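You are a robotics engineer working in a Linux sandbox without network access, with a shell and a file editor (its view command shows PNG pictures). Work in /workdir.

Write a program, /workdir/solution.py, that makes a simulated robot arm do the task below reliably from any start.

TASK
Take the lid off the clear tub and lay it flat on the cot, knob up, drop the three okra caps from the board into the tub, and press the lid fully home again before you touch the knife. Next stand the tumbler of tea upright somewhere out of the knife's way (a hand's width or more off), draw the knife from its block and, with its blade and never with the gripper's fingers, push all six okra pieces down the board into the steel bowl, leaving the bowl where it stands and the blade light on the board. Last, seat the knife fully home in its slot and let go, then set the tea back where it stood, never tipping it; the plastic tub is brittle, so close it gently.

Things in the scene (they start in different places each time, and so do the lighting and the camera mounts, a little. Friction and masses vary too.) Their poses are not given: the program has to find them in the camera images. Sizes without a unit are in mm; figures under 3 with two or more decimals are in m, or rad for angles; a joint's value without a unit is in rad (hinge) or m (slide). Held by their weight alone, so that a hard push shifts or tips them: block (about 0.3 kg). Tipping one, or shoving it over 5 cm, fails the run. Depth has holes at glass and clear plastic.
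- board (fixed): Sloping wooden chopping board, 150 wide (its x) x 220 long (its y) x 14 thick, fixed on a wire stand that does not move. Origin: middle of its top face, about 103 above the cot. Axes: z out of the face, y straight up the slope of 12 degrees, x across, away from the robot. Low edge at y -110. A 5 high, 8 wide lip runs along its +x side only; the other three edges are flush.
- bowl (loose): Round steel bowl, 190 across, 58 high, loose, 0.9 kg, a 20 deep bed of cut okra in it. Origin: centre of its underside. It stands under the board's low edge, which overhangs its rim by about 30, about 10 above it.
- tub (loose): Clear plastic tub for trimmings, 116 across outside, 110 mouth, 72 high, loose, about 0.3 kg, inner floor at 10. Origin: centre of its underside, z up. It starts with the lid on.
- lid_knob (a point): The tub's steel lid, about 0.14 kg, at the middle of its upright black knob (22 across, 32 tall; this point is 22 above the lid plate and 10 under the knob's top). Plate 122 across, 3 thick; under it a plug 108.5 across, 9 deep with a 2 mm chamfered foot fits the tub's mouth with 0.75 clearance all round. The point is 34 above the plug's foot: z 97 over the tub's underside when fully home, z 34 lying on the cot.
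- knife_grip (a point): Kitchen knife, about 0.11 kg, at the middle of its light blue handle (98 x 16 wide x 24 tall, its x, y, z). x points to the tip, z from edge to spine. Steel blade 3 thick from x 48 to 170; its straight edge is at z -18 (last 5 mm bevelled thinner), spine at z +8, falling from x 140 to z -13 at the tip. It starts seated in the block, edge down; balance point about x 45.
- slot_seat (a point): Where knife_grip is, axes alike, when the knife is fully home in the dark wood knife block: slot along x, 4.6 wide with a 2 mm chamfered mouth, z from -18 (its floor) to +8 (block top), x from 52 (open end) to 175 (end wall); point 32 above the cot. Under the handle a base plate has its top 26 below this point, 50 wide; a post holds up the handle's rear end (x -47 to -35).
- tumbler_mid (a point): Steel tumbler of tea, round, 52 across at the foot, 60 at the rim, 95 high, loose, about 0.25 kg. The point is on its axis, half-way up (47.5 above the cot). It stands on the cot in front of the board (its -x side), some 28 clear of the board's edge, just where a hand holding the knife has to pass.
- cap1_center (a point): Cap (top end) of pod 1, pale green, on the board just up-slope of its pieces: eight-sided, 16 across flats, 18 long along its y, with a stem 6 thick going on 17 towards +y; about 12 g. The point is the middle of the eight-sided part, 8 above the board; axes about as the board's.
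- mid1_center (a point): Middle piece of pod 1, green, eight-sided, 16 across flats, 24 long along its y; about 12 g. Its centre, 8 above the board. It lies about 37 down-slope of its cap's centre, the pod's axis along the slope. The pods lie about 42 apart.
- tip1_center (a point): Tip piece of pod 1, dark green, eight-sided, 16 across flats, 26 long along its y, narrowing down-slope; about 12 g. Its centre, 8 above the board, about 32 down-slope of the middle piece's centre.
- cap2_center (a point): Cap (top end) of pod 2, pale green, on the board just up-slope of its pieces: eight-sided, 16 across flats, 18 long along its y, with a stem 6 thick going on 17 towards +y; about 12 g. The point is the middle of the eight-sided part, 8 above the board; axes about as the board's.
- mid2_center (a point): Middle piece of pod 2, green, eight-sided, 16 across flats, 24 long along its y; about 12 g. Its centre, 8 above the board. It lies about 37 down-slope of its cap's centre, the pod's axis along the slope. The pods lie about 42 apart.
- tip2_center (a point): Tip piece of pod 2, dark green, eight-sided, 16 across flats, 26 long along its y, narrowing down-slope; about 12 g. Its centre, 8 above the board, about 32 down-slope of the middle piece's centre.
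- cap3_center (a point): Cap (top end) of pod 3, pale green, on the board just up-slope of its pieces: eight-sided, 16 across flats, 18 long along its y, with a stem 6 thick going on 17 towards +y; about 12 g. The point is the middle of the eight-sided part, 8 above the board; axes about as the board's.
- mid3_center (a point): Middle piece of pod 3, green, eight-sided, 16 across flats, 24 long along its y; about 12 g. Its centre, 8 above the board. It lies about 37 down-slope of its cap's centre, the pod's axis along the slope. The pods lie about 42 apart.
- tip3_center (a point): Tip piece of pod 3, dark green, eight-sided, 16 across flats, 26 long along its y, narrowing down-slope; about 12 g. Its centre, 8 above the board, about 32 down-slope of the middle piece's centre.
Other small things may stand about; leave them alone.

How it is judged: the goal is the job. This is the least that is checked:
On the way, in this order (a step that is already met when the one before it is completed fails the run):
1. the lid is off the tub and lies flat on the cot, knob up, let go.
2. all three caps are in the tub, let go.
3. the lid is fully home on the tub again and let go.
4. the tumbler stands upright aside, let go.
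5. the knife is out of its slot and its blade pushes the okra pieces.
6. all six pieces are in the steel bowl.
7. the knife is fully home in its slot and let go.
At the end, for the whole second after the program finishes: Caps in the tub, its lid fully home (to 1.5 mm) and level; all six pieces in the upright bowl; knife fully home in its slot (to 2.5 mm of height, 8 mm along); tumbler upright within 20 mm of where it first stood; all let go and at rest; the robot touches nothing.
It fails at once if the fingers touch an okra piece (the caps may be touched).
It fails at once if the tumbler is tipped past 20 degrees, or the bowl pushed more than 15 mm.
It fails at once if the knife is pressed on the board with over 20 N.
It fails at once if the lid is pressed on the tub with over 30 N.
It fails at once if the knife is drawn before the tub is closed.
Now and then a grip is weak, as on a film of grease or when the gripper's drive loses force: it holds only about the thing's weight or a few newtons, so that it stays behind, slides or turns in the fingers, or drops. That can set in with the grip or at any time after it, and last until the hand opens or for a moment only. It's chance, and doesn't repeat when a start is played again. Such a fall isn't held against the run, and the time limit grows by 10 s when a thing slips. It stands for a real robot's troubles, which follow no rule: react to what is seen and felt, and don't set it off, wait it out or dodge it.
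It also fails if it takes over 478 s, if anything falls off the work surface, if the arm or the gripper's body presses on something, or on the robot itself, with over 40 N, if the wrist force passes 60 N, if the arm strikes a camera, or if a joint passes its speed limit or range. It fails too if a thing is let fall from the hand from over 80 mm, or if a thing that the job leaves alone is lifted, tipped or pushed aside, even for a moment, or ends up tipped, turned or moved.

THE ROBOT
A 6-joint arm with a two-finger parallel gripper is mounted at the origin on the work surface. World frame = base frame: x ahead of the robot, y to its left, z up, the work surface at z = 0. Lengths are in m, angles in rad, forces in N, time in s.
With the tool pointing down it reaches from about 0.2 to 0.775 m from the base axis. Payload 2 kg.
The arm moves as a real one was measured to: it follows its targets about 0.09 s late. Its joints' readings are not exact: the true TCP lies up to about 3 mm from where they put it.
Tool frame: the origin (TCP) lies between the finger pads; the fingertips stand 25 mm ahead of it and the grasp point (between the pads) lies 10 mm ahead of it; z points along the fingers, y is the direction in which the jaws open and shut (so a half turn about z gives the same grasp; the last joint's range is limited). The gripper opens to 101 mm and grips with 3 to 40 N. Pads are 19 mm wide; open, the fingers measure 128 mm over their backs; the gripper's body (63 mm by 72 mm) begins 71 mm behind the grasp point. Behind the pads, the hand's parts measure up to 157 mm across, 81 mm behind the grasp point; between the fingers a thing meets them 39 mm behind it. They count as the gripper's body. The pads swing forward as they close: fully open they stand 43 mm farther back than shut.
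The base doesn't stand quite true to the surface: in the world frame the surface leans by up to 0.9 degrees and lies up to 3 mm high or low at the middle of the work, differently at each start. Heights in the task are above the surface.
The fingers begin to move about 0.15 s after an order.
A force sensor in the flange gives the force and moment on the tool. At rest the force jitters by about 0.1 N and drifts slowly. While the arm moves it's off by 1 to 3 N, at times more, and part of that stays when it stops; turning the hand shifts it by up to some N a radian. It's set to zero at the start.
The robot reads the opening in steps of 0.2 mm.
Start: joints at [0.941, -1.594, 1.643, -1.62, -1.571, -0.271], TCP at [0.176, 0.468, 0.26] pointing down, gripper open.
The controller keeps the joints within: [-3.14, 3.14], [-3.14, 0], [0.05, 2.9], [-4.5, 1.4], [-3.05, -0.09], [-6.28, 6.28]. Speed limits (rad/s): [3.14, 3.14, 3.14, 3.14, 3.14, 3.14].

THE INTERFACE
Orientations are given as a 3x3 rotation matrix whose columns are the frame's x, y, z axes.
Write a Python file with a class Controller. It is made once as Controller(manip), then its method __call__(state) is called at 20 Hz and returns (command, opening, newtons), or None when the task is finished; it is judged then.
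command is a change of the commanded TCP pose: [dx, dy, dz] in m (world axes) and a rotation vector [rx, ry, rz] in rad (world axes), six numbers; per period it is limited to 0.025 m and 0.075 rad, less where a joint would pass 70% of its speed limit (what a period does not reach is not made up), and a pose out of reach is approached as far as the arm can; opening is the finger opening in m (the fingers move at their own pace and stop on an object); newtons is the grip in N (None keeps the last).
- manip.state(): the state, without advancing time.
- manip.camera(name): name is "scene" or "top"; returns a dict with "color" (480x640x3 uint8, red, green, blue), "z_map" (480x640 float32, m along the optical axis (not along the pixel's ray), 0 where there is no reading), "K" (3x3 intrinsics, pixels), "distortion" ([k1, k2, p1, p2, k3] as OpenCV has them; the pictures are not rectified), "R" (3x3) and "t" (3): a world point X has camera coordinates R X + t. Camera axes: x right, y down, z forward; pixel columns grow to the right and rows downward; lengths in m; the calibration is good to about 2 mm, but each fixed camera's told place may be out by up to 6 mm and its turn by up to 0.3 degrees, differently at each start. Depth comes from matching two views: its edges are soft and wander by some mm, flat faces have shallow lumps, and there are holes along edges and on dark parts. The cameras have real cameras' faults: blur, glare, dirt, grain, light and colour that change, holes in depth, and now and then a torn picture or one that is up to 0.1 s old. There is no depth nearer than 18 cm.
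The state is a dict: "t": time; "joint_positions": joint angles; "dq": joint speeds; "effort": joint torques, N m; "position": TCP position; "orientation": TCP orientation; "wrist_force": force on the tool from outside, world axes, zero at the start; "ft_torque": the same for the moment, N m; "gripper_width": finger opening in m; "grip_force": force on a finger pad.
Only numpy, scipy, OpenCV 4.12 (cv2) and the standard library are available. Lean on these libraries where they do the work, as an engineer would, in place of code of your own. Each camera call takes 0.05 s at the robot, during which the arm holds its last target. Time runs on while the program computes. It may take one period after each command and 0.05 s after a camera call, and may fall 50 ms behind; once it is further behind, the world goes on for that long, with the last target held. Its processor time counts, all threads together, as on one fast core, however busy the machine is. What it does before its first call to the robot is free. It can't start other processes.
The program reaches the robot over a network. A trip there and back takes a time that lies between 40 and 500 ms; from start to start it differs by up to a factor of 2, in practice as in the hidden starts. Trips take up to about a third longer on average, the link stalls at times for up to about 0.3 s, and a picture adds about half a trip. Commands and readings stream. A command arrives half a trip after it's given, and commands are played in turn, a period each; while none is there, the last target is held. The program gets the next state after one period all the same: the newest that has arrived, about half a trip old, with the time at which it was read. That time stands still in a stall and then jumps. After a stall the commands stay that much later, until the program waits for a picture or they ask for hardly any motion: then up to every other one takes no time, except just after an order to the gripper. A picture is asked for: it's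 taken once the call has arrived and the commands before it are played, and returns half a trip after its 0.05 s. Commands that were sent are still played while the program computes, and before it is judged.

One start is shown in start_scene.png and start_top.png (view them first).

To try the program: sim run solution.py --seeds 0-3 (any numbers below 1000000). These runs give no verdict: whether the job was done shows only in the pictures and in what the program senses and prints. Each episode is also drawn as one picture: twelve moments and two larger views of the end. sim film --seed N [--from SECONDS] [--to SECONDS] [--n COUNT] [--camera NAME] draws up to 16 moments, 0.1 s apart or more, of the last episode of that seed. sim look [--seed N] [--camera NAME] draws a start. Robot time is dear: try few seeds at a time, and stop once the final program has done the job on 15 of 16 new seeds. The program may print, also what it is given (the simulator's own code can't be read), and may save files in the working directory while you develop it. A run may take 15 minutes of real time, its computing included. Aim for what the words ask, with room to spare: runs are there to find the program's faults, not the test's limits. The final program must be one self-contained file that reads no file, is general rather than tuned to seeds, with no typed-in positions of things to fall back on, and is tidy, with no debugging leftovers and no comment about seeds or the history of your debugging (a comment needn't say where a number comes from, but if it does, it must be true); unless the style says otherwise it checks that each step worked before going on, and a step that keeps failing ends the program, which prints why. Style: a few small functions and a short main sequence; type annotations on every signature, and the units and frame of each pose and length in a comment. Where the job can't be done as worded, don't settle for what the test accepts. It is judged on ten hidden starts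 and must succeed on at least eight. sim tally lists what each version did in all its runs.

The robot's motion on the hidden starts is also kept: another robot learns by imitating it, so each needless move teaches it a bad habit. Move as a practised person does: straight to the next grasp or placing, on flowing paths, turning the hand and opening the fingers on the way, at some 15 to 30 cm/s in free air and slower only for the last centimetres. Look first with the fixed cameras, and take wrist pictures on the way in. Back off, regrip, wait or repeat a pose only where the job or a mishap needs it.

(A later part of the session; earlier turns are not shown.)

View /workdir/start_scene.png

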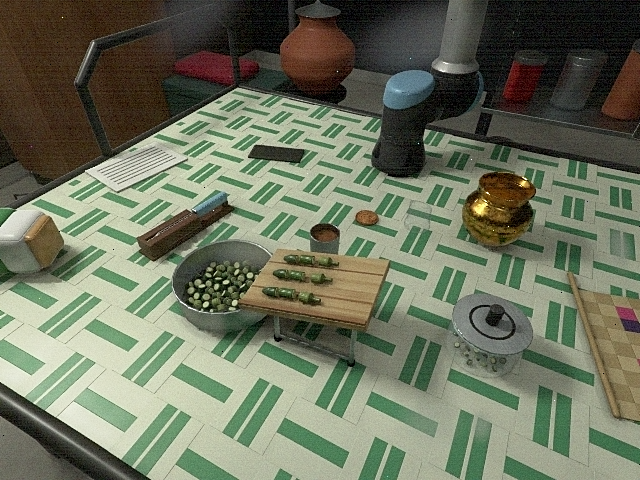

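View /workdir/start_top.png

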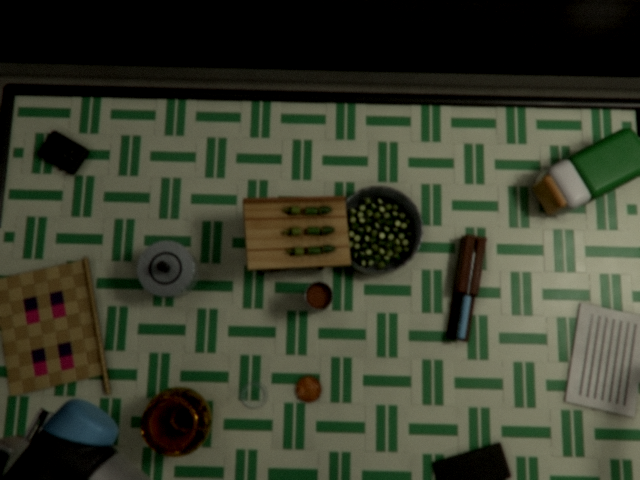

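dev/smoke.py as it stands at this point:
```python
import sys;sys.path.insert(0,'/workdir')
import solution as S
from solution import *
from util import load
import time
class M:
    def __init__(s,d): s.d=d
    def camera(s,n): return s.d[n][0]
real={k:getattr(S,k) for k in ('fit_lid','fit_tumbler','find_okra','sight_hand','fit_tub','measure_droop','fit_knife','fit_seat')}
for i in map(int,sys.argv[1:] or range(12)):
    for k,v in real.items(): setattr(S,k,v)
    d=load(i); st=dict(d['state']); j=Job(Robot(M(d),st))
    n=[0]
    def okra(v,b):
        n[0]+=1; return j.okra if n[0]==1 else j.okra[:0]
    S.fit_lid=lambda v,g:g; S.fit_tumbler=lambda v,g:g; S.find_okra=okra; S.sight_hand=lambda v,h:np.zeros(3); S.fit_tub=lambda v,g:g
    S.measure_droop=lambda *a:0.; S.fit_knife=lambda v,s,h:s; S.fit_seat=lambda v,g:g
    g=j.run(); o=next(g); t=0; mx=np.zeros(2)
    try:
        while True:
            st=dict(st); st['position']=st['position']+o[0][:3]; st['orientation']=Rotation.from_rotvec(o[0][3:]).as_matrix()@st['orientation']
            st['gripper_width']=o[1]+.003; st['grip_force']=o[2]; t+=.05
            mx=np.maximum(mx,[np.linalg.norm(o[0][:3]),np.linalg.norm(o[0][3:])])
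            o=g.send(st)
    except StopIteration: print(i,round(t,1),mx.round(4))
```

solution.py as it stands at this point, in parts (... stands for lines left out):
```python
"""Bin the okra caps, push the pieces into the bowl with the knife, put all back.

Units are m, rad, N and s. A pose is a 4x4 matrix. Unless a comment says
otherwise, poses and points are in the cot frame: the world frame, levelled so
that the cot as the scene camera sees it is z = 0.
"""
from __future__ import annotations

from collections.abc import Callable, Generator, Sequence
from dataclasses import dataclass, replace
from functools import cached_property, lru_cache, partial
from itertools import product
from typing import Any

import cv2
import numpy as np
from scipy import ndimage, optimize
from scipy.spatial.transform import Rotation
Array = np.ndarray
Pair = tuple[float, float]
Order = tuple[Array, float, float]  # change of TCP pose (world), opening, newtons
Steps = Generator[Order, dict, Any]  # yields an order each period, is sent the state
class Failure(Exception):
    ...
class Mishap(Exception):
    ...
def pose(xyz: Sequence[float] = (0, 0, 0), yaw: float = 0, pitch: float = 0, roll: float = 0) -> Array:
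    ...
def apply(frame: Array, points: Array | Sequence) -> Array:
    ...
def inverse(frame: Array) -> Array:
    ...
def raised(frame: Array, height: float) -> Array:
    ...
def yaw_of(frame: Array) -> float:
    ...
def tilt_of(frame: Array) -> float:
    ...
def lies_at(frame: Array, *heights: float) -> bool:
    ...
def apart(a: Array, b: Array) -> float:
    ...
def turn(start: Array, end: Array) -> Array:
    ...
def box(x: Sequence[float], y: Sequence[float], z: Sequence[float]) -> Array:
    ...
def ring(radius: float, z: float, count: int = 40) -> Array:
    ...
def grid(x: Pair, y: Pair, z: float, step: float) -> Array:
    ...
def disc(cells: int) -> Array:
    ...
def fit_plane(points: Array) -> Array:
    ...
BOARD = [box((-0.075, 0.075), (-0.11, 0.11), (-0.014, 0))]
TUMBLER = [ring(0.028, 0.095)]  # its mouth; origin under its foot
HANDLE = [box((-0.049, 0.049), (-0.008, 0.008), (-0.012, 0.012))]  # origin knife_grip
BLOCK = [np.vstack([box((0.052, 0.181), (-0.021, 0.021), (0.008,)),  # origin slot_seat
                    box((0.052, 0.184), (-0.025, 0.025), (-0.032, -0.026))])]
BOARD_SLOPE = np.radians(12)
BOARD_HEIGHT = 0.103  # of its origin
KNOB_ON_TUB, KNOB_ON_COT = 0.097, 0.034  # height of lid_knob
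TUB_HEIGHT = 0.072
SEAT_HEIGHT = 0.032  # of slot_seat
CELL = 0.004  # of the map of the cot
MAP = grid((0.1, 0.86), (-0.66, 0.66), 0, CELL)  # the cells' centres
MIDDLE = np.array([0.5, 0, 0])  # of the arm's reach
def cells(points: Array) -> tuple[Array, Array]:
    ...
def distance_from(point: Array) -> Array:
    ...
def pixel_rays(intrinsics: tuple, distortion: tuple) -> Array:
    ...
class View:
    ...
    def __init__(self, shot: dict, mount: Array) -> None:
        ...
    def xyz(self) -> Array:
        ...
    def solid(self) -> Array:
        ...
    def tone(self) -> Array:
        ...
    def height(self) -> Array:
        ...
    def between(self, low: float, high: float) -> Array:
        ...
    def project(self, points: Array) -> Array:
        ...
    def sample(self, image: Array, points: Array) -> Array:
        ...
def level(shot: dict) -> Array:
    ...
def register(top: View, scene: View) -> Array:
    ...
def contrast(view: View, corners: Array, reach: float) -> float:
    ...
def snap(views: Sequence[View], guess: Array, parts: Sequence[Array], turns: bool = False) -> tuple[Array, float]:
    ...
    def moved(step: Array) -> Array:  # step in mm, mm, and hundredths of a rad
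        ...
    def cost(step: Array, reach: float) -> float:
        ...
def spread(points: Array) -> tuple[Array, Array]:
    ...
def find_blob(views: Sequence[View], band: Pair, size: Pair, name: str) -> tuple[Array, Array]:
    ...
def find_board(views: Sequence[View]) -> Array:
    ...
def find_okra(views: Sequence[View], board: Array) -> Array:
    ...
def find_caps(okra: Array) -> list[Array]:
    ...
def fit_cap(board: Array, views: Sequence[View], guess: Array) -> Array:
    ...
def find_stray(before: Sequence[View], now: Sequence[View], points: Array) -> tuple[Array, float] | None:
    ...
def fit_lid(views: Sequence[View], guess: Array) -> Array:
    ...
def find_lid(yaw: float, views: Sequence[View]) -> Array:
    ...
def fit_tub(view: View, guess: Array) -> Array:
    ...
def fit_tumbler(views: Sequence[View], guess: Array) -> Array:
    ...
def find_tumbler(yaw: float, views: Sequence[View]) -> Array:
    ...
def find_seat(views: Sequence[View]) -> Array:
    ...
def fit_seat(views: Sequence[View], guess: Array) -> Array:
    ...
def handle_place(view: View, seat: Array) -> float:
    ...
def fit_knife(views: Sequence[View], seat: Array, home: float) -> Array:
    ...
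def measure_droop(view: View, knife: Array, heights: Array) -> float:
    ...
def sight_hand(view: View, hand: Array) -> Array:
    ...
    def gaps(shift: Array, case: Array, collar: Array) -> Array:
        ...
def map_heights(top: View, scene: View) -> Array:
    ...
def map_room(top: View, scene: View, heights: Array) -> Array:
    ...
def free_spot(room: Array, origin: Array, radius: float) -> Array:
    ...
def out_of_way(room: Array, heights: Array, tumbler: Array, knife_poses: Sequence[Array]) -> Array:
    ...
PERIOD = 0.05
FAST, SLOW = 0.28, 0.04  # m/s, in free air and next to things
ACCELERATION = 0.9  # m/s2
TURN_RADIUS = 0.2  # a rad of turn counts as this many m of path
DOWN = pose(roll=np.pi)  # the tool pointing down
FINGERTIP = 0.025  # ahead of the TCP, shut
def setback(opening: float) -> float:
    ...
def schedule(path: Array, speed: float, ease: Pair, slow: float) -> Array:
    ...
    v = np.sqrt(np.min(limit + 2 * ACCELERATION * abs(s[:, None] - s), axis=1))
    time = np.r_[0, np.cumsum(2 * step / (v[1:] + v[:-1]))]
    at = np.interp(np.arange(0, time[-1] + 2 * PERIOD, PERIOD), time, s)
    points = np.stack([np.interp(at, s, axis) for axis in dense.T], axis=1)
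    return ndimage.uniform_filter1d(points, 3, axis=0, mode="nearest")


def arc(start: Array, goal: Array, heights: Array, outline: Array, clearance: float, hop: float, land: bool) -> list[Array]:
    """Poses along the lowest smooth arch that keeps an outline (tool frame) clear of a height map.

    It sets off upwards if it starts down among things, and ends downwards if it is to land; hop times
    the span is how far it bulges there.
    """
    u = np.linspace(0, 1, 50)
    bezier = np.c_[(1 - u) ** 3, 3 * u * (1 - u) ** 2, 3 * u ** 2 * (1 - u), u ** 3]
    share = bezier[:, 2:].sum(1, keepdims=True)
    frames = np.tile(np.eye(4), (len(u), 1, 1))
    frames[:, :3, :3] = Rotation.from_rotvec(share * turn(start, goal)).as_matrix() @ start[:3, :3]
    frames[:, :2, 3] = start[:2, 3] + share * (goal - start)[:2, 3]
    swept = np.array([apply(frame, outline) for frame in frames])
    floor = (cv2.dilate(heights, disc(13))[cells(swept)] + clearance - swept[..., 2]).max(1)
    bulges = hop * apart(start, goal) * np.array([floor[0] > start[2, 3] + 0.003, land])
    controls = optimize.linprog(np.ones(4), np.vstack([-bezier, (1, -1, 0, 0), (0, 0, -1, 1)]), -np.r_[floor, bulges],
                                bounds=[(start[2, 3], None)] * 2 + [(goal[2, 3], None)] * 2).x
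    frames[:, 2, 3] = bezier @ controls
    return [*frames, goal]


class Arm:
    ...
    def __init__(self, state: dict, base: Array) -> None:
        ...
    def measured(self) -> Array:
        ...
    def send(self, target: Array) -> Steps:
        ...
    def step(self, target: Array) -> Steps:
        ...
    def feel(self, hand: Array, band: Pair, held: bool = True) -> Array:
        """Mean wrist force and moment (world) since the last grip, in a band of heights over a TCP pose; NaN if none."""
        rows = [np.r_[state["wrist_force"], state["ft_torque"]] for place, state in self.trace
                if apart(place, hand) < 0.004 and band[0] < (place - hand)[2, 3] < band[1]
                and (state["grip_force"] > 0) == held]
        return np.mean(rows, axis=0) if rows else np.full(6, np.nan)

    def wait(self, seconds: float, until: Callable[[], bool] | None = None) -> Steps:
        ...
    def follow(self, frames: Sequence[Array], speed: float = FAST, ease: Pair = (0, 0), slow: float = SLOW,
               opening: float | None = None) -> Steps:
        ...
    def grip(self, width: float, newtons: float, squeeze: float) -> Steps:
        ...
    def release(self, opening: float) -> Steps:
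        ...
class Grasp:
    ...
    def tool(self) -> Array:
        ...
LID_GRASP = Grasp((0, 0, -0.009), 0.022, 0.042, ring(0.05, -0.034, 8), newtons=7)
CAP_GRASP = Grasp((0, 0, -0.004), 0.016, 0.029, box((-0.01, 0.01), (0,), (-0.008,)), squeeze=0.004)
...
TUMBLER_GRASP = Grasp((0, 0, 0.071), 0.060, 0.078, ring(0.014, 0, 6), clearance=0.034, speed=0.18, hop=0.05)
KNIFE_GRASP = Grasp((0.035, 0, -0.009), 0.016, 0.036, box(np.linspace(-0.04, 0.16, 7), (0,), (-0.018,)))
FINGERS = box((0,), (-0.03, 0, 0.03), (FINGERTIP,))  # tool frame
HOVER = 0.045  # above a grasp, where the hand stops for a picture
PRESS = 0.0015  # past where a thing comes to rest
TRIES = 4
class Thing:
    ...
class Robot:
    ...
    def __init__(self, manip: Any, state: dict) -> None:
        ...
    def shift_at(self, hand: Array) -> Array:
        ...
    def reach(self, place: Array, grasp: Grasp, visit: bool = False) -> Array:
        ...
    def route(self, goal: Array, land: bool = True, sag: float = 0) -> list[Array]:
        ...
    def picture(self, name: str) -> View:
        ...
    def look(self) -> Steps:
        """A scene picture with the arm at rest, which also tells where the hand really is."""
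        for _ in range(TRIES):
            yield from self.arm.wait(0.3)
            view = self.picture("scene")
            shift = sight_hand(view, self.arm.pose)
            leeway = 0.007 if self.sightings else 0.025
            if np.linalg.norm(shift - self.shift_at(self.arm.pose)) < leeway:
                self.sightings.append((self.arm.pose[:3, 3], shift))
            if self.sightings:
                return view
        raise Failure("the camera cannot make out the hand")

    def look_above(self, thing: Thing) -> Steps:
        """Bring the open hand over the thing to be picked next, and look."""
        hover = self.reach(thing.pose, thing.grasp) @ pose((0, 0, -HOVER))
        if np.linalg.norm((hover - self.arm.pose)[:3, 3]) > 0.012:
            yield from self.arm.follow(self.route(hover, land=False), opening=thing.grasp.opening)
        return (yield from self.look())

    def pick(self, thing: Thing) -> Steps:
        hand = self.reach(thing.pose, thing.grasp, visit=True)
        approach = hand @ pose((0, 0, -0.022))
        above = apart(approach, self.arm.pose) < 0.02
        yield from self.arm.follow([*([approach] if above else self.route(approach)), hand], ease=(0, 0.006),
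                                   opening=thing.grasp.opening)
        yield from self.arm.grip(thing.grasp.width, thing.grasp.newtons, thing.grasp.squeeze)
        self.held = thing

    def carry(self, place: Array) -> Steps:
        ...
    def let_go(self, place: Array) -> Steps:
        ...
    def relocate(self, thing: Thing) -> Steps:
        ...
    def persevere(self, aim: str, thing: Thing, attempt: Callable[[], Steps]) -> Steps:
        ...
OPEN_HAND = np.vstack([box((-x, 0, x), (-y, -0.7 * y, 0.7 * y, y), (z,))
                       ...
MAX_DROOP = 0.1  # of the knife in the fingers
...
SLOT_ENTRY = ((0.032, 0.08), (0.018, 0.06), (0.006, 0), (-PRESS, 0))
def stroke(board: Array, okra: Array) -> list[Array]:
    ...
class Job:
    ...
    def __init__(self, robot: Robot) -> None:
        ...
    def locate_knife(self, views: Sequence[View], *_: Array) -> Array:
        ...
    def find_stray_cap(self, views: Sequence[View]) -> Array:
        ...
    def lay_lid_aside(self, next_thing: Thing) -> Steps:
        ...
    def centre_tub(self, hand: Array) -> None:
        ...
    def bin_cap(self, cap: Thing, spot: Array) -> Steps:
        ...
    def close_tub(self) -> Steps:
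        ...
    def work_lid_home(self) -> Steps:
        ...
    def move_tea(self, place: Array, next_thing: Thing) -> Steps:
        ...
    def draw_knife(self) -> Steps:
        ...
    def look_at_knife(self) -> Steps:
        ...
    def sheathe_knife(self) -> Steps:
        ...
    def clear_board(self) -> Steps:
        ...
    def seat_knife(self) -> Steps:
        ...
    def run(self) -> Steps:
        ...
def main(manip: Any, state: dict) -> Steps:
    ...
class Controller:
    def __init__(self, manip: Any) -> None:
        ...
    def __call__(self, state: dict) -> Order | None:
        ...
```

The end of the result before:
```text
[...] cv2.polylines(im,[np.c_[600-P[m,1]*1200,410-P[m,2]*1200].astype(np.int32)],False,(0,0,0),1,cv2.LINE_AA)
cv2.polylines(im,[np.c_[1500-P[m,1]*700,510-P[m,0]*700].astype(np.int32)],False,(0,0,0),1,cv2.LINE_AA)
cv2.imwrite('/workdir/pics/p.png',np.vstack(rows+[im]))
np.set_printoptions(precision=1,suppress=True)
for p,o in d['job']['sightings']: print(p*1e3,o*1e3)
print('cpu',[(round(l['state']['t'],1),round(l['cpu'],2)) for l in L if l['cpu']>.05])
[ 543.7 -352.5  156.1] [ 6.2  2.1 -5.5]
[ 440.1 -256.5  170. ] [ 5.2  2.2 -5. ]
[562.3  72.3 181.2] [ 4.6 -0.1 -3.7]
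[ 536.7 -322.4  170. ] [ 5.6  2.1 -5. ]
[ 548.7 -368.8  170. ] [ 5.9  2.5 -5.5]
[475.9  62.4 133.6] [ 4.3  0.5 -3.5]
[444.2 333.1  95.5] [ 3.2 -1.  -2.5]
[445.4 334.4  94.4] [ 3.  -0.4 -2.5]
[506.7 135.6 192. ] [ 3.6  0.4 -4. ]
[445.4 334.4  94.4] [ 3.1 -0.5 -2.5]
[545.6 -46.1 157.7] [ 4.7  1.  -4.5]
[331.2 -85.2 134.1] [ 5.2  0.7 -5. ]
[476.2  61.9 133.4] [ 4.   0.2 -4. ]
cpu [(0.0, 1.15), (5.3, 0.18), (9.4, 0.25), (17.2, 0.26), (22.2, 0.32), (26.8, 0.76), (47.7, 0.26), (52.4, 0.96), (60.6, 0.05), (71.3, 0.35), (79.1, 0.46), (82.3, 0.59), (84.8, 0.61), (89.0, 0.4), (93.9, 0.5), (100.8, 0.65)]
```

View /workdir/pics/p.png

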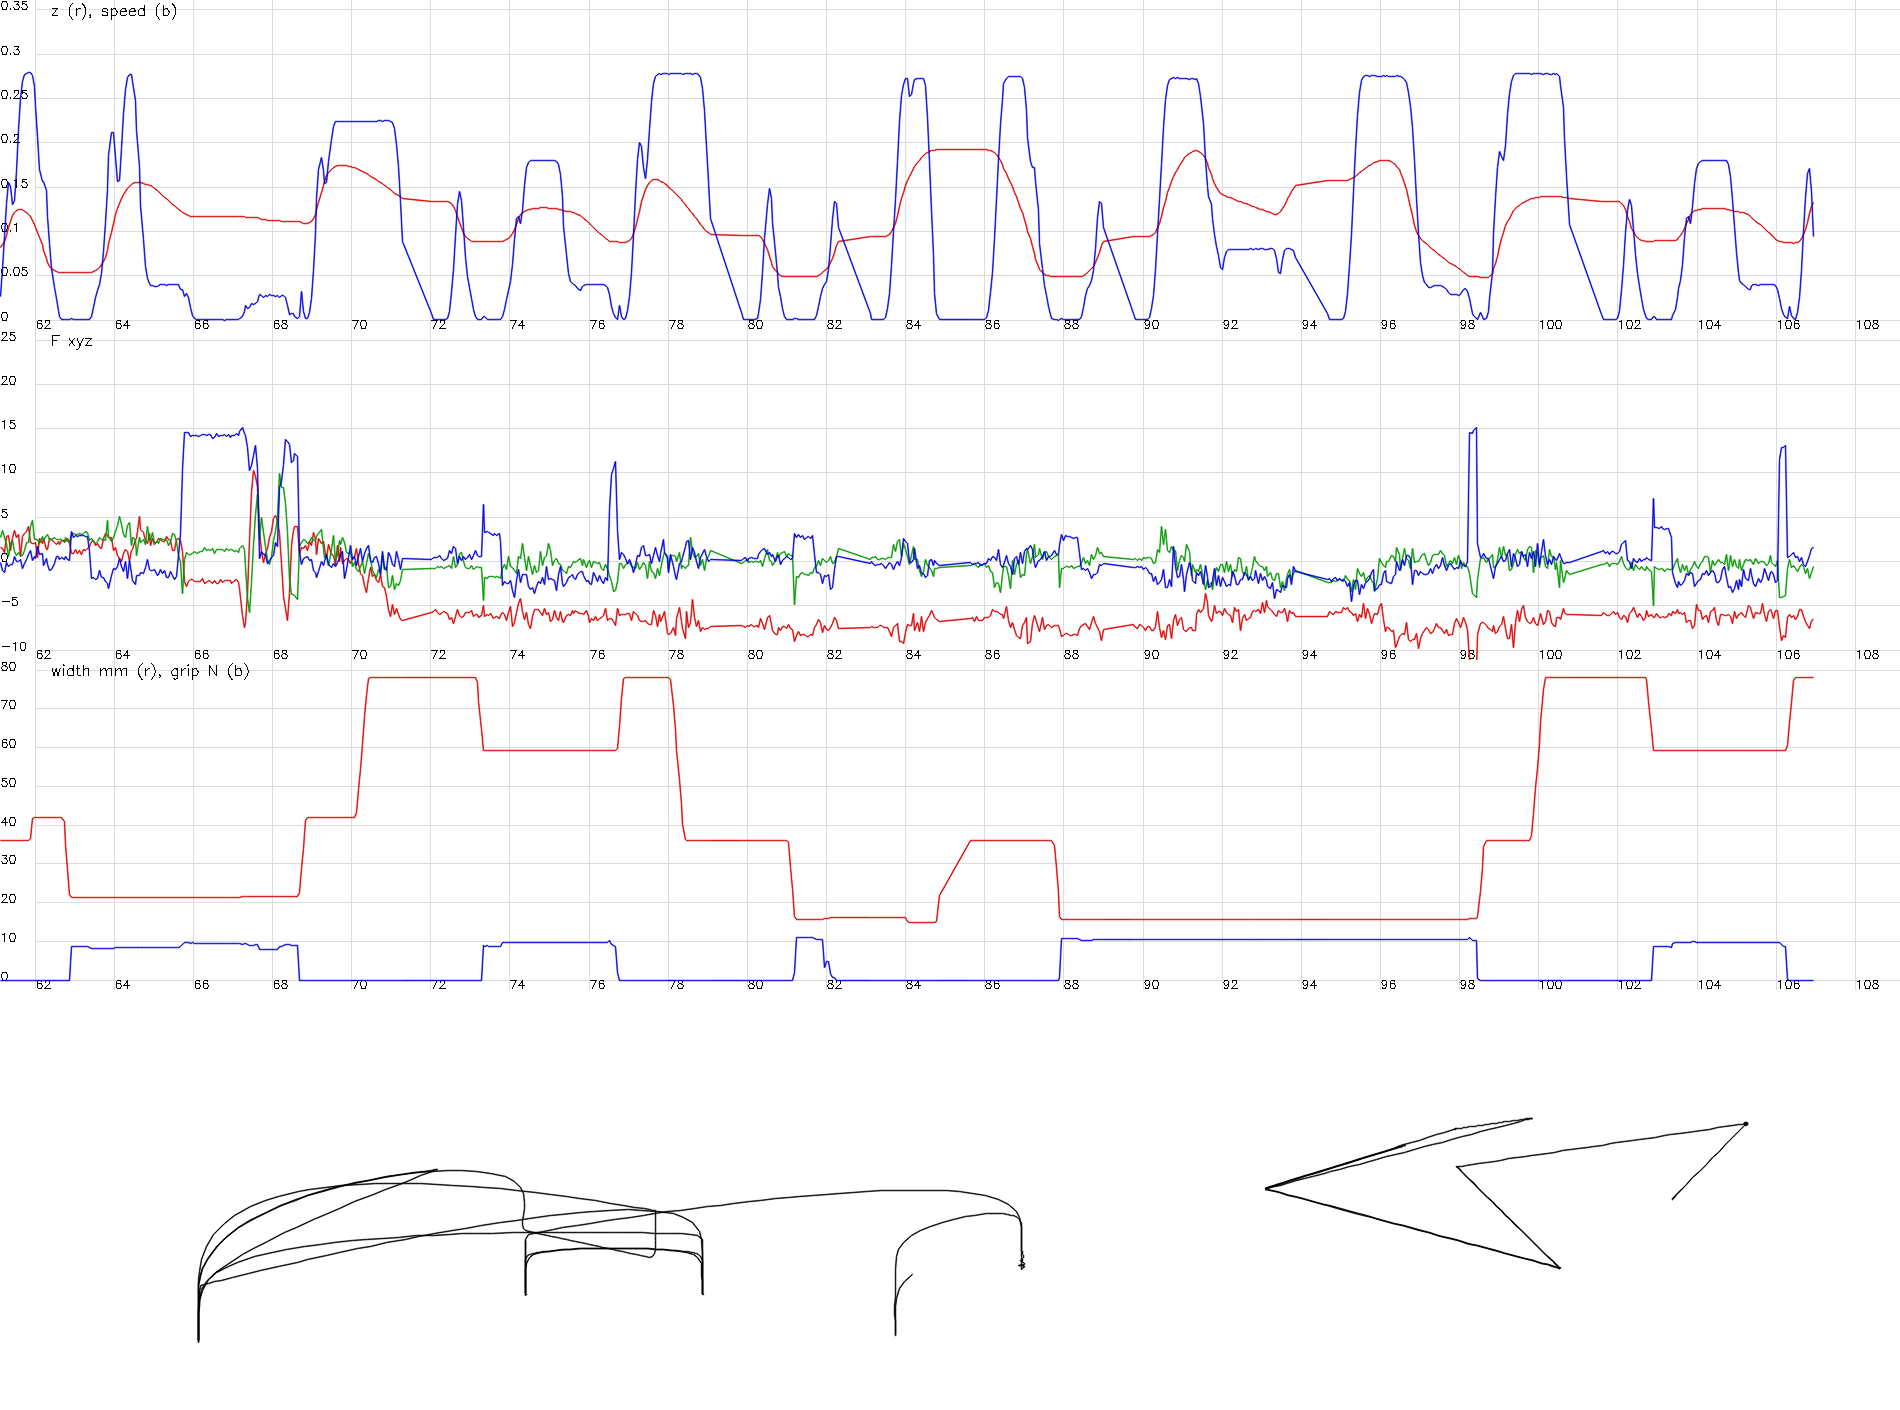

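```bash
cd /workdir; python3 - <<'EOF'
s=open('solution.py').read()
def rep(a,b):
    global s
    assert s.count(a)==1,(s.count(a),a); s=s.replace(a,b)
rep('''            view = self.picture("scene")
            shift''','''            view = self.picture("scene")
            self.arm.state = self.manip.state()
            shift''')
rep('''def arc(start: Array, goal: Array, heights: Array, outline: Array, clearance: float, hop: float, land: bool) -> list[Array]:''',
'''def arc(start: Array, goal: Array, heights: Array, outline: Array, clearance: float, hop: float,
        land: bool) -> list[Array]:''')
rep('''"""Mean wrist force and moment (world) since the last grip, in a band of heights over a TCP pose; NaN if none."""''',
    '''"""Mean wrist force and moment (world) since the last grip, in a band of heights over a TCP pose, or NaN."""''')
rep('''Units are m, rad, N and s. A pose is a 4x4 matrix. Unless a comment says
otherwise, poses and points are in the cot frame: the world frame, levelled so
that the cot as the scene camera sees it is z = 0.
''','''Units are m, rad, N and s. A pose is a 4x4 matrix. Unless a comment says
otherwise, poses and points are in the cot frame: the world frame, levelled so
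that the cot as the scene camera sees it is z = 0.

The main sequence is Job.run. Whatever takes time is a generator that yields one
order per period.
''')
open('solution.py','w').write(s)
import ast,re
t=ast.parse(s)
for n in ast.walk(t):
    if isinstance(n,ast.FunctionDef):
        if n.returns is None or any(a.annotation is None and a.arg!='self' for a in n.args.args): print('unannotated',n.name)
names=[n.name for n in ast.walk(t) if isinstance(n,(ast.FunctionDef,ast.ClassDef))]+[x.id for n in t.body if isinstance(n,ast.Assign) for tt in n.targets for x in ast.walk(tt) if isinstance(x,ast.Name)]+[a.asname or a.name for n in t.body if isinstance(n,(ast.Import,ast.ImportFrom)) for a in n.names]+re.findall(r'self\.(\w+) =',s)
print([n for n in set(names) if len(re.findall(r'\b'+n+r'\b',s))<2])
print([(i+1,len(l)) for i,l in enumerate(s.split('\n')) if len(l)>120], s.count('\n'))
EOF
sed -n '/^class Arm/,/^# -.*handling/p;/^# -.*the job/,$p' solution.py
```

```text
['Controller', '__call__', 'annotations']
[] 1072
class Arm:
    """Streams the commanded TCP pose, and watches the grip and the wrist force."""

    def __init__(self, state: dict, base: Array) -> None:
        self.state, self.base = state, base  # base takes the cot frame to the world
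        self.pose = self.measured()  # as last commanded
        self.opening, self.newtons = state["gripper_width"], 10.0
        self.holding = False
        self.empty_width = 0.0  # the opening that tells that the load is gone
        self.last_felt = self.pose  # where the fingers last felt a load
        self.trace: list[tuple[Array, dict]] = []  # measured pose and state in each period since the last grip

    def measured(self) -> Array:
        return inverse(self.base) @ np.vstack([np.c_[self.state["orientation"], self.state["position"]], (0, 0, 0, 1)])

    def send(self, target: Array) -> Steps:
        old, new = self.base @ self.pose, self.base @ target
        self.pose = target
        self.state = yield np.r_[new[:3, 3] - old[:3, 3], turn(old, new)], self.opening, self.newtons

    def step(self, target: Array) -> Steps:
        """One period towards a pose; brakes and raises if the hand loses its load or strikes something."""
        drift = (target - self.pose)[:3, 3].clip((-1, -1, 0))
        yield from self.send(target)
        self.trace.append((self.measured(), self.state))
        if self.state["wrist_force"][2] > 35:
            yield from self.send(raised(self.measured(), 0.005))
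            raise Failure("the hand struck something")
        if self.state["grip_force"] > 0.02:
            self.last_felt = self.measured()
        elif self.holding and self.state["gripper_width"] < self.empty_width:
            self.holding = False
            for share in (0.8, 0.6, 0.4, 0.2):
                yield from self.send(pose(share * drift) @ self.pose)
            raise Mishap("it slipped from the fingers")

    def feel(self, hand: Array, band: Pair, held: bool = True) -> Array:
        """Mean wrist force and moment (world) since the last grip, in a band of heights over a TCP pose, or NaN."""
        rows = [np.r_[state["wrist_force"], state["ft_torque"]] for place, state in self.trace
                if apart(place, hand) < 0.004 and band[0] < (place - hand)[2, 3] < band[1]
                and (state["grip_force"] > 0) == held]
        return np.mean(rows, axis=0) if rows else np.full(6, np.nan)

    def wait(self, seconds: float, until: Callable[[], bool] | None = None) -> Steps:
        """Hold still for a time, or until a test passes; returns whether it did."""
        for _ in range(round(seconds / PERIOD)):
            yield from self.step(self.pose)
            if until and until():
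                return True
        return False

    def follow(self, frames: Sequence[Array], speed: float = FAST, ease: Pair = (0, 0), slow: float = SLOW,
               opening: float | None = None) -> Steps:
        """Flow through the poses to a stop at the last; the fingers go to opening on the way."""
        start = self.pose
        path = np.array([np.r_[frame[:3, 3], turn(start, frame) * TURN_RADIUS] for frame in (start, *frames)])
        points = schedule(path, speed, ease, slow)
        for count, point in enumerate(points):
            if opening is not None and count >= 0.45 * len(points):
                self.opening = opening
            target = pose(point[:3])
            target[:3, :3] = Rotation.from_rotvec(point[3:] / TURN_RADIUS).as_matrix() @ start[:3, :3]
            yield from self.step(target)

    def grip(self, width: float, newtons: float, squeeze: float) -> Steps:
        """Close on a thing of about a width; should it slip out, the fingers close by no more than squeeze."""
        self.opening, self.newtons, self.trace = width - 0.004, newtons, []
        self.holding = yield from self.wait(2, lambda: self.state["grip_force"] > 0.5 * newtons
                                            and self.state["gripper_width"] < width + 0.004)
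        if not self.holding:
            raise Mishap("the fingers got no grip")
        self.opening = min(self.state["gripper_width"], width) - squeeze
        self.empty_width = self.opening + 0.0004

    def release(self, opening: float) -> Steps:
        """Open the fingers. The readings lag, so a slip on the last of the way may only show now."""
        self.opening = opening
        yield from self.wait(0.3)
        self.holding = False


# ---------------------------------------------------------------- handling things
# ---------------------------------------------------------------- the job

# Corners of the pads, knuckles and body of the hand open round a stray cap, in the cap's frame.
OPEN_HAND = np.vstack([box((-x, 0, x), (-y, -0.7 * y, 0.7 * y, y), (z,))
                       for x, y, z in ((0.01, 0.032, 0.014), (0.013, 0.049, 0.03), (0.019, 0.038, 0.075))])
MAX_DROOP = 0.1  # of the knife in the fingers
# The hand's way into the slot, heel first so that the slot guides the blade: (height above home, tip-up angle).
SLOT_ENTRY = ((0.032, 0.08), (0.018, 0.06), (0.006, 0), (-PRESS, 0))


def stroke(board: Array, okra: Array) -> list[Array]:
    """Poses of knife_grip at the start and end of a sweep of the okra (board frame) over the board's low edge.

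    The edge skims 3.5 mm above the board, and the fingers keep to the side of the nearest piece.
    """
    x = min(okra[:, 0].max() + 0.006 - 0.17, okra[:, 0].min() - 0.06, 0.063 - 0.17)
    return [board @ pose((x, y, 0.018 + 0.0035)) for y in (okra[:, 1].max() + 0.014, -0.118)]


class Job:
    """What lies where, and the steps of the task. Each step ends with a look from above the next one's thing."""

    def __init__(self, robot: Robot) -> None:
        self.robot, self.arm, views = robot, robot.arm, robot.first_views
        self.board = find_board(views)
        across = yaw_of(self.board)
        along = across + np.pi / 2
        self.okra = find_okra(views, self.board)
        self.caps = []
        for centre in find_caps(self.okra):
            over_lip = 0.003 * (centre[0] > 0.03)
            self.caps.append(Thing("cap", self.board @ pose(centre + (0, 0, over_lip), np.pi / 2), CAP_GRASP,
                                   partial(fit_cap, self.board), self.find_stray_cap))
        self.tub = fit_lid(views[1:], find_lid(along, views))  # as the pose of lid_knob when home
        self.lid = Thing("lid", self.tub, LID_GRASP, fit_lid, partial(find_lid, along), (0.063, 0.01))
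        self.tea_home = find_tumbler(across, views)
        self.tea = Thing("tumbler", self.tea_home, TUMBLER_GRASP, fit_tumbler, partial(find_tumbler, across),
                         (0.032, 0.095))
        self.seat = find_seat(views)
        self.knife = Thing("knife", self.seat, KNIFE_GRASP, self.locate_knife, self.locate_knife)
        self.handle_home = handle_place(views[1], self.seat)
        self.droop = 0.0

        room = map_room(*views, robot.heights)
        robot.heights[distance_from(self.tea_home[:3, 3]) < 0.045] = 0
        robot.heights[distance_from(self.tub[:3, 3]) < 0.066] = TUB_HEIGHT
        robot.loose = [self.lid, self.tea]
        self.lid_rest = pose(free_spot(room, self.tub, 0.072) + (0, 0, KNOB_ON_COT), along)
        room = out_of_way(room, robot.heights, self.tea_home, [self.seat, *stroke(self.board, self.okra)])
        self.tea_aside = pose(free_spot(room, self.tea_home, 0.065), across)

    def locate_knife(self, views: Sequence[View], *_: Array) -> Array:
        self.seat = fit_seat(views, self.seat)
        return fit_knife(views, self.seat, self.handle_home)

    def find_stray_cap(self, views: Sequence[View]) -> Array:
        """Pose to take a dropped cap at, with the fingers clear of walls and pieces; the tub's if it went in."""
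        points = grid((0.2, 0.82), (-0.56, 0.56), 0.008, 0.002)
        bowl = self.board @ pose((0, -0.175, 0))
        for frame, radius, height in ((bowl, 0.09, 0.02), (self.lid.pose, 0.061, 0.012), (self.tub, 0.062, np.nan)):
            points[np.linalg.norm(points[..., :2] - frame[:2, 3], axis=2) < radius, 2] += height
        x, y, _ = np.moveaxis(apply(inverse(pose(self.board[:3, 3], yaw_of(self.board))), points), 2, 0)
        on_board = (abs(x) < 0.075) & (abs(y) < 0.108)
        points[on_board, 2] = BOARD_HEIGHT + 0.008 + y[on_board] * np.tan(BOARD_SLOPE)
        stray = find_stray(self.robot.first_views, views, points)
        if stray is None:
            if apart(self.arm.last_felt, self.tub) > 0.12:
                raise Mishap("the cap is not to be seen")
            return self.tub
        centre, yaw = stray
        heights = cv2.dilate(np.maximum(map_heights(*views), self.robot.heights), disc(3))
        pieces = apply(self.board, find_okra(views, self.board))
        pieces = pieces[np.linalg.norm(pieces - centre, axis=1) > 0.016]
        for lean, twist in product((0, 0.3, -0.3, 0.55, -0.55), (0, 0.3, -0.3, 0.6, -0.6)):
            cap = pose(centre + (0, 0, 0.002 + 0.004 * abs(lean)), (yaw + twist) % np.pi, lean)
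            hand = apply(cap, OPEN_HAND)
            near_piece = np.all(abs(apply(inverse(cap), pieces)[:, :2]) < (0.015, 0.036), axis=1).any()
            if np.all(heights[cells(hand)] < hand[:, 2]) and not near_piece:
                return cap
        raise Failure("the cap has fallen where the fingers cannot take it")

    def lay_lid_aside(self, next_thing: Thing) -> Steps:
        if not lies_at(self.lid.pose, KNOB_ON_COT):
            yield from self.robot.pick(self.lid)
            hand = self.arm.pose
            yield from self.robot.carry(self.lid_rest)
            if lies_at(self.lid.pose, KNOB_ON_TUB):
                self.centre_tub(hand)
            yield from self.robot.let_go(self.lid_rest)
        view = yield from self.robot.look_above(next_thing)
        seen = fit_lid([view], self.lid.pose)
        if not lies_at(seen, KNOB_ON_COT):
            raise Mishap("the lid does not lie flat")
        if apart(seen, self.lid.pose) > 0.003:
            self.lid.pose = seen
        self.tub = fit_tub(view, self.tub)

    def centre_tub(self, hand: Array) -> None:
        """If the plug rubbed on the mouth as it was lifted from a TCP pose, the tub's axis lies 1 mm off that way."""
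        moment = (self.arm.feel(hand, (0.001, 0.006)) - self.arm.feel(hand, (-0.001, 0.001), held=False))[3:5]
        self.tub = self.lid.pose
        if np.linalg.norm(moment) > 0.17:  # N m; about 0.7 N at the plug
            self.tub = pose(np.cross((0, 0, 0.001), (*moment, 0)) / np.linalg.norm(moment)) @ self.tub

    def bin_cap(self, cap: Thing, spot: Array) -> Steps:
        """Drop a cap at a spot (in the frame of lid_knob at home); the fingers tell that it got there."""
        if cap.pose is self.tub:
            return
        if not np.allclose(cap.pose[:, 2], self.board[:, 2]):  # a stray, which may lie askew
            cap.grasp = replace(CAP_GRASP, opening=0.036)
        yield from self.robot.pick(cap)
        place = self.tub @ pose(spot)
        try:
            yield from self.arm.follow(self.robot.route(self.robot.reach(place, CAP_GRASP)))
            yield from self.robot.let_go(place)
        except Mishap:
            self.robot.held = None
            if apart(self.arm.last_felt, self.tub) > 0.03:
                raise

    def close_tub(self) -> Steps:
        if not lies_at(self.lid.pose, KNOB_ON_TUB, KNOB_ON_COT):
            yield from self.lay_lid_aside(self.lid)  # levels it, and shows where the tub stands
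        if not lies_at(self.lid.pose, KNOB_ON_TUB):
            yield from self.robot.pick(self.lid)
            yield from self.robot.carry(self.tub)
            yield from self.work_lid_home()
            yield from self.robot.let_go(self.tub)
        view = yield from self.robot.look_above(self.tea)
        if not lies_at(fit_lid([view], self.tub), KNOB_ON_TUB):
            raise Mishap("the lid is not fully home")

    def work_lid_home(self) -> Steps:
        """Feel the press; if the lid bore on the rim too early, work it round in a small circle until it is in."""
        arm, pressed = self.arm, self.arm.pose
        yield from arm.wait(1.2, lambda: arm.measured()[2, 3] < pressed[2, 3] + 0.001)
        if (arm.feel(pressed, (0.003, 0.007)) - arm.feel(pressed, (0.012, 0.028)))[2] > 2.3:
            circle = [pose(point) @ pressed for point in ring(0.0035, 0, 12)]
            yield from arm.follow([raised(frame, -0.0002 * count) for count, frame in enumerate(circle * 2)]
                                  + [raised(pressed, -0.006)], SLOW)

    def move_tea(self, place: Array, next_thing: Thing) -> Steps:
        if apart(self.tea.pose, place) > 0.008:
            yield from self.robot.pick(self.tea)
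            yield from self.robot.carry(place)
            yield from self.robot.let_go(place)
        seen = fit_tumbler([(yield from self.robot.look_above(next_thing))], place)
        if apart(seen, place) > 0.008:
            raise Mishap("the tumbler stands off its place")

    def draw_knife(self) -> Steps:
        yield from self.robot.pick(self.knife)
        yield from self.arm.follow([raised(self.arm.pose, 0.045)], ease=(0.01, 0))

    def look_at_knife(self) -> Steps:
        """Look, and measure how the held knife hangs."""
        view = yield from self.robot.look()
        knife = pose(self.robot.shift_at(self.arm.pose)) @ self.arm.pose @ inverse(KNIFE_GRASP.tool)
        self.droop = measure_droop(view, knife, self.robot.heights)
        return view

    def sheathe_knife(self) -> Steps:
        """Lower the knife into its slot and let go. One that has turned is set in short, to be taken afresh."""
        short = 0.012 if self.droop > MAX_DROOP else 0.0015
        sag = 0.135 * np.sin(max(self.droop, 0))
        home = self.robot.reach(self.seat, KNIFE_GRASP) @ pose((-short, 0, 0))
        path = [home @ pose((0, 0, -height), pitch=pitch) for height, pitch in SLOT_ENTRY]
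        if apart(self.arm.pose, home) > 0.03:
            path = self.robot.route(raised(path[0], sag), sag=sag) + path
        yield from self.arm.follow(path, ease=(0, 0.05 + sag))
        yield from self.robot.let_go(self.seat)

    def clear_board(self) -> Steps:
        yield from self.draw_knife()
        for count in range(TRIES):
            view = yield from self.look_at_knife()
            if count:
                self.seat = fit_seat([view], self.seat)
            okra = find_okra([view], self.board)
            if len(okra) < 100:
                return
            if self.droop > MAX_DROOP or self.arm.state["grip_force"] < 0.5 * KNIFE_GRASP.newtons:
                yield from self.sheathe_knife()
                raise Mishap("the knife is loose in the fingers")
            start, end = (self.robot.reach(frame, KNIFE_GRASP) for frame in stroke(self.board, okra))
            path = [*self.robot.route(start @ pose((0, 0, -0.02))), start, end, raised(end, 0.04)]
            yield from self.arm.follow(path, ease=(0, apart(start, end) + 0.06), slow=0.08)
        raise Failure("okra stays on the board")

    def seat_knife(self) -> Steps:
        if self.robot.held is None and not np.allclose(self.knife.pose, self.seat):
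            yield from self.draw_knife()
            yield from self.look_at_knife()
        if self.robot.held is not None:
            yield from self.sheathe_knife()
        if not np.allclose(self.locate_knife([(yield from self.robot.look_above(self.tea))]), self.seat):
            raise Mishap("the knife is not fully home")

    def run(self) -> Steps:
        persevere = self.robot.persevere
        yield from self.robot.look_above(self.lid)
        yield from persevere("lay the lid aside", self.lid, partial(self.lay_lid_aside, self.caps[0]))
        for cap, spot in zip(self.caps, ring(0.014, -0.042, 3)):
            yield from persevere("drop a cap into the tub", cap, partial(self.bin_cap, cap, spot))
        yield from persevere("close the tub", self.lid, self.close_tub)
        yield from persevere("stand the tea aside", self.tea, partial(self.move_tea, self.tea_aside, self.knife))
        yield from persevere("clear the board", self.knife, self.clear_board)
        yield from persevere("seat the knife", self.knife, self.seat_knife)
        yield from persevere("set the tea back", self.tea, partial(self.move_tea, self.tea_home, self.tea))
        print("Done: every step was checked.")


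def main(manip: Any, state: dict) -> Steps:
    for _ in range(TRIES):
        try:
            job = Job(Robot(manip, state))
        except (Mishap, cv2.error) as mishap:
            print(f"Looking over the cot: {mishap}")
        else:
            return (yield from job.run())
    raise Failure("could not find everything on the cot")


class Controller:
    def __init__(self, manip: Any) -> None:
        self.manip = manip
        self.steps: Steps | None = None

    def __call__(self, state: dict) -> Order | None:
        try:
            if self.steps is None:
                self.steps = main(self.manip, state)
                return next(self.steps)
            return self.steps.send(state)
        except Failure as failure:
            print(f"Stopped: {failure}")
        except StopIteration:
            pass
        return None
```

```bash
cd /workdir; python3 - <<'EOF'
s=open('solution.py').read()
def rep(a,b):
    global s
    assert s.count(a)==1,(s.count(a),a); s=s.replace(a,b)
rep('"""What lies where, and the steps of the task. Each step ends with a look from above the next one\'s thing."""',
    '"""What lies where, and the steps of the task. A thing put down is checked once the hand is over the next."""')
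rep("MAX_DROOP = 0.1  # of the knife in the fingers","MAX_DROOP = 0.1  # rad, of the knife in the fingers")
rep("self.okra = find_okra(views, self.board)\n","self.okra = find_okra(views, self.board)  # board frame\n")
rep("over_lip = 0.003 * (centre[0] > 0.03)\n","over_lip = 0.003 * (centre[0] > 0.03)  # next to the lip, the cap is taken this much higher\n")
rep("self.tea_home = find_tumbler(across, views)\n","self.tea_home = find_tumbler(across, views)  # pose of its foot\n")
rep("self.seat = find_seat(views)\n","self.seat = find_seat(views)  # pose of slot_seat\n")
rep("self.droop = 0.0\n\n","self.droop = 0.0  # rad, as last measured\n\n")
rep('''    def locate_knife(self, views: Sequence[View], *_: Array) -> Array:
''','''    def locate_knife(self, views: Sequence[View], *_: Array) -> Array:
        """Pose of knife_grip in the block, allowing for the block having moved."""
''')
rep('''    def lay_lid_aside(self, next_thing: Thing) -> Steps:
''','''    def lay_lid_aside(self, next_thing: Thing) -> Steps:
        """Lay the lid on the cot and see that it lies flat."""
''')
rep('''    def close_tub(self) -> Steps:
''','''    def close_tub(self) -> Steps:
        """Press the lid on and see that it is level and home."""
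''')
rep('''    def move_tea(self, place: Array, next_thing: Thing) -> Steps:
''','''    def move_tea(self, place: Array, next_thing: Thing) -> Steps:
        """Stand the tumbler's foot at a pose and see that it stands there."""
''')
rep('''    def clear_board(self) -> Steps:
''','''    def clear_board(self) -> Steps:
        """Draw the knife and sweep until no okra is seen on the board."""
''')
rep('''    def seat_knife(self) -> Steps:
''','''    def seat_knife(self) -> Steps:
        """Put the knife in its slot and see that it is home."""
''')
rep('''    def pick(self, thing: Thing) -> Steps:
''','''    def pick(self, thing: Thing) -> Steps:
        """Come down along the tool's axis onto a thing and grip it."""
''')
open('solution.py','w').write(s)
EOF
cd dev; sed -i 's/    def camera(s,n): return s.d\[n\]\[0\]/&\n    def state(s): return st/' smoke.py; python3 smoke.py 0 1 && cd .. && sim run solution.py --seeds 100-103
```

```text
Done: every step was checked.
0 51.2 [0.014  0.0502]
Done: every step was checked.
1 50.8 [0.014  0.0525]
seed 100: ran (38.96 s, 0.37 s of it while the program computed)
  peaks (forces smoothed over 0.04 s; joint_speed as a share of its limit): {'wrist_N': 15.57, 'joint_speed': 0.27}
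  printed:
    Trying to lay the lid aside: the lid is not where it should be
    Trying to lay the lid aside: the lid is not where it should be
    Trying to lay the lid aside: the lid is not where it should be
    Trying to lay the lid aside: the lid is not where it should be
    Stopped: could not lay the lid aside in 4 tries
seed 101: ran (68.0 s, 0.41 s of it while the program computed)
  peaks (forces smoothed over 0.04 s; joint_speed as a share of its limit): {'wrist_N': 15.45, 'joint_speed': 0.24}
  printed:
    Trying to close the tub: it slipped from the fingers
    Done: every step was checked.
seed 102: ran (66.9 s, 0.46 s of it while the program computed)
  peaks (forces smoothed over 0.04 s; joint_speed as a share of its limit): {'wrist_N': 15.53, 'joint_speed': 0.4}
  printed:
    Done: every step was checked.
seed 103: ran (5.33 s, 0.42 s of it while the program computed)
  peaks (forces smoothed over 0.04 s; joint_speed as a share of its limit): {'wrist_N': 0.03, 'joint_speed': 0.0}
  printed:
    Looking over the cot: the lid is not where it should be
    Looking over the cot: the lid is not where it should be
    Looking over the cot: the lid is not where it should be
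    Looking over the cot: the lid is not where it should be
    Stopped: could not find everything on the cot
seed 100 drawn, picture: /workdir/pics/film_40_100.png
seed 101 drawn, picture: /workdir/pics/film_40_101.png
seed 102 drawn, picture: /workdir/pics/film_40_102.png
4 run
```

View /workdir/pics/film_40_100.png

```bash
cd /workdir; cat dev/cap.py dev/util.py; sim look --seed 103 --camera scene
```

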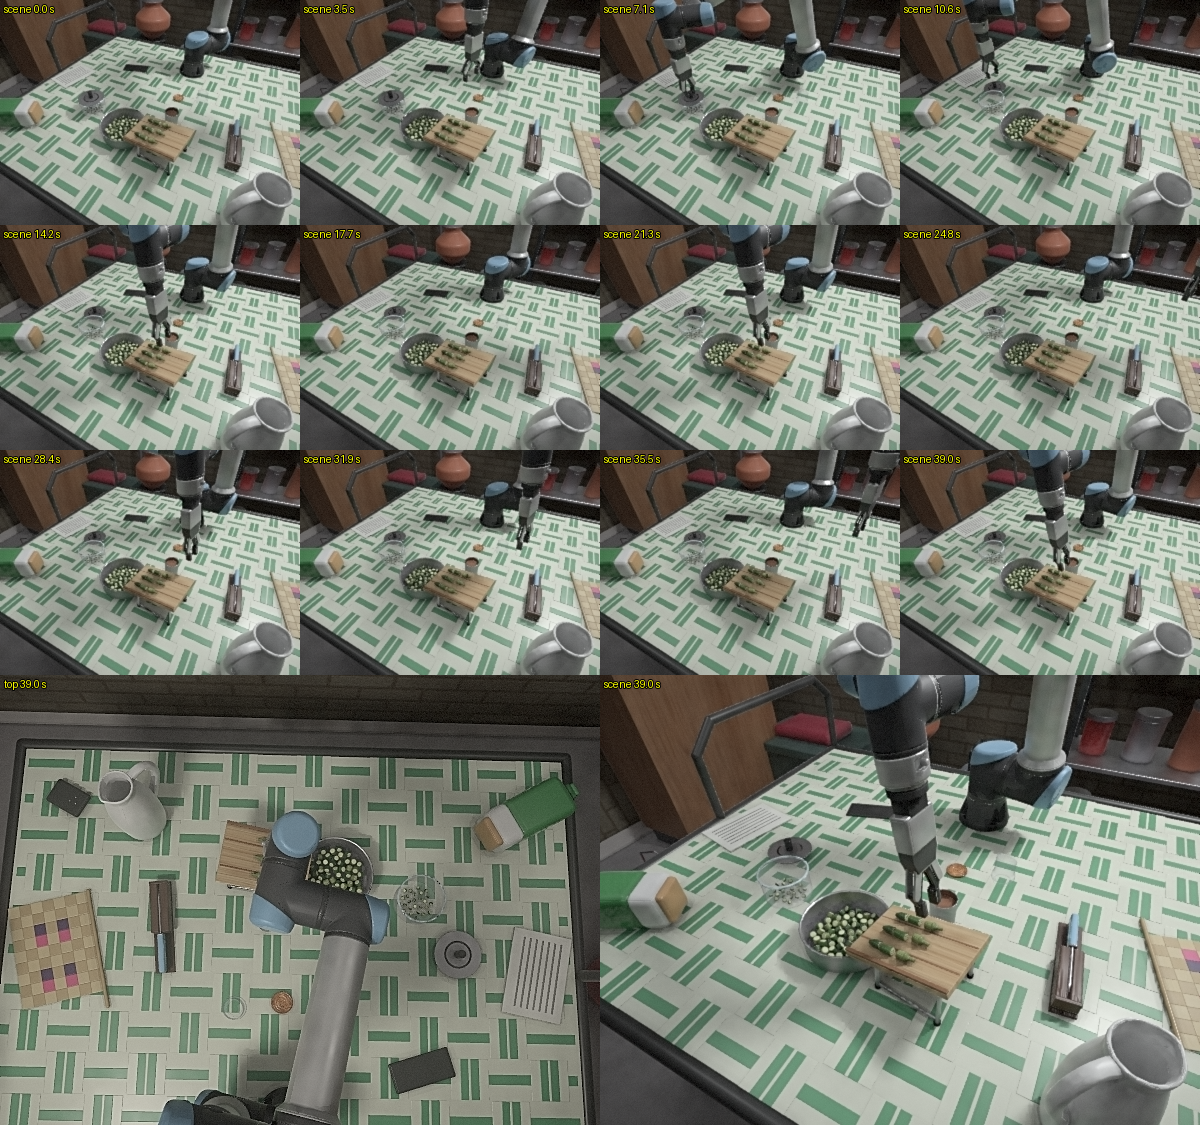

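```text
import numpy as np, pickle, time, os
class Controller:
    def __init__(s, manip):
        s.m=manip
    def __call__(s, state):
        d={'state':state,'scene':[], 'top':[]}
        for i in range(3):
            for c in ('scene','top'):
                d[c].append(s.m.camera(c))
                print(c, s.m.state()['t'])
        n=len([f for f in os.listdir('/workdir/data') if f.startswith('cap')])
        pickle.dump(d,open(f'/workdir/data/cap{n}.pkl','wb'))
        print(n,state)
        for c in ('scene','top'):
            print({k:v for k,v in d[c][0].items() if k not in('color','z_map')})
        return None
import pickle,cv2,numpy as np
def load(i): return pickle.load(open(f'/workdir/data/cap{i}.pkl','rb'))
def cloud(c):
    u,v=np.meshgrid(np.arange(640.),np.arange(480.))
    n=cv2.undistortPoints(np.stack([u,v],-1).reshape(-1,1,2),c['K'],c['distortion']).reshape(480,640,2)
    P=np.dstack([n,np.ones((480,640))])*c['z_map'][...,None]
    X=(P-c['t'])@c['R']
    X[c['z_map']<=0]=np.nan
    return X
def cm(z,lo,hi):
    im=cv2.applyColorMap(np.clip((np.nan_to_num(z)-lo)/(hi-lo)*255,0,255).astype(np.uint8),cv2.COLORMAP_TURBO)
    im[np.isnan(z)]=0
    return im
picture: /workdir/pics/look_2.png
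```

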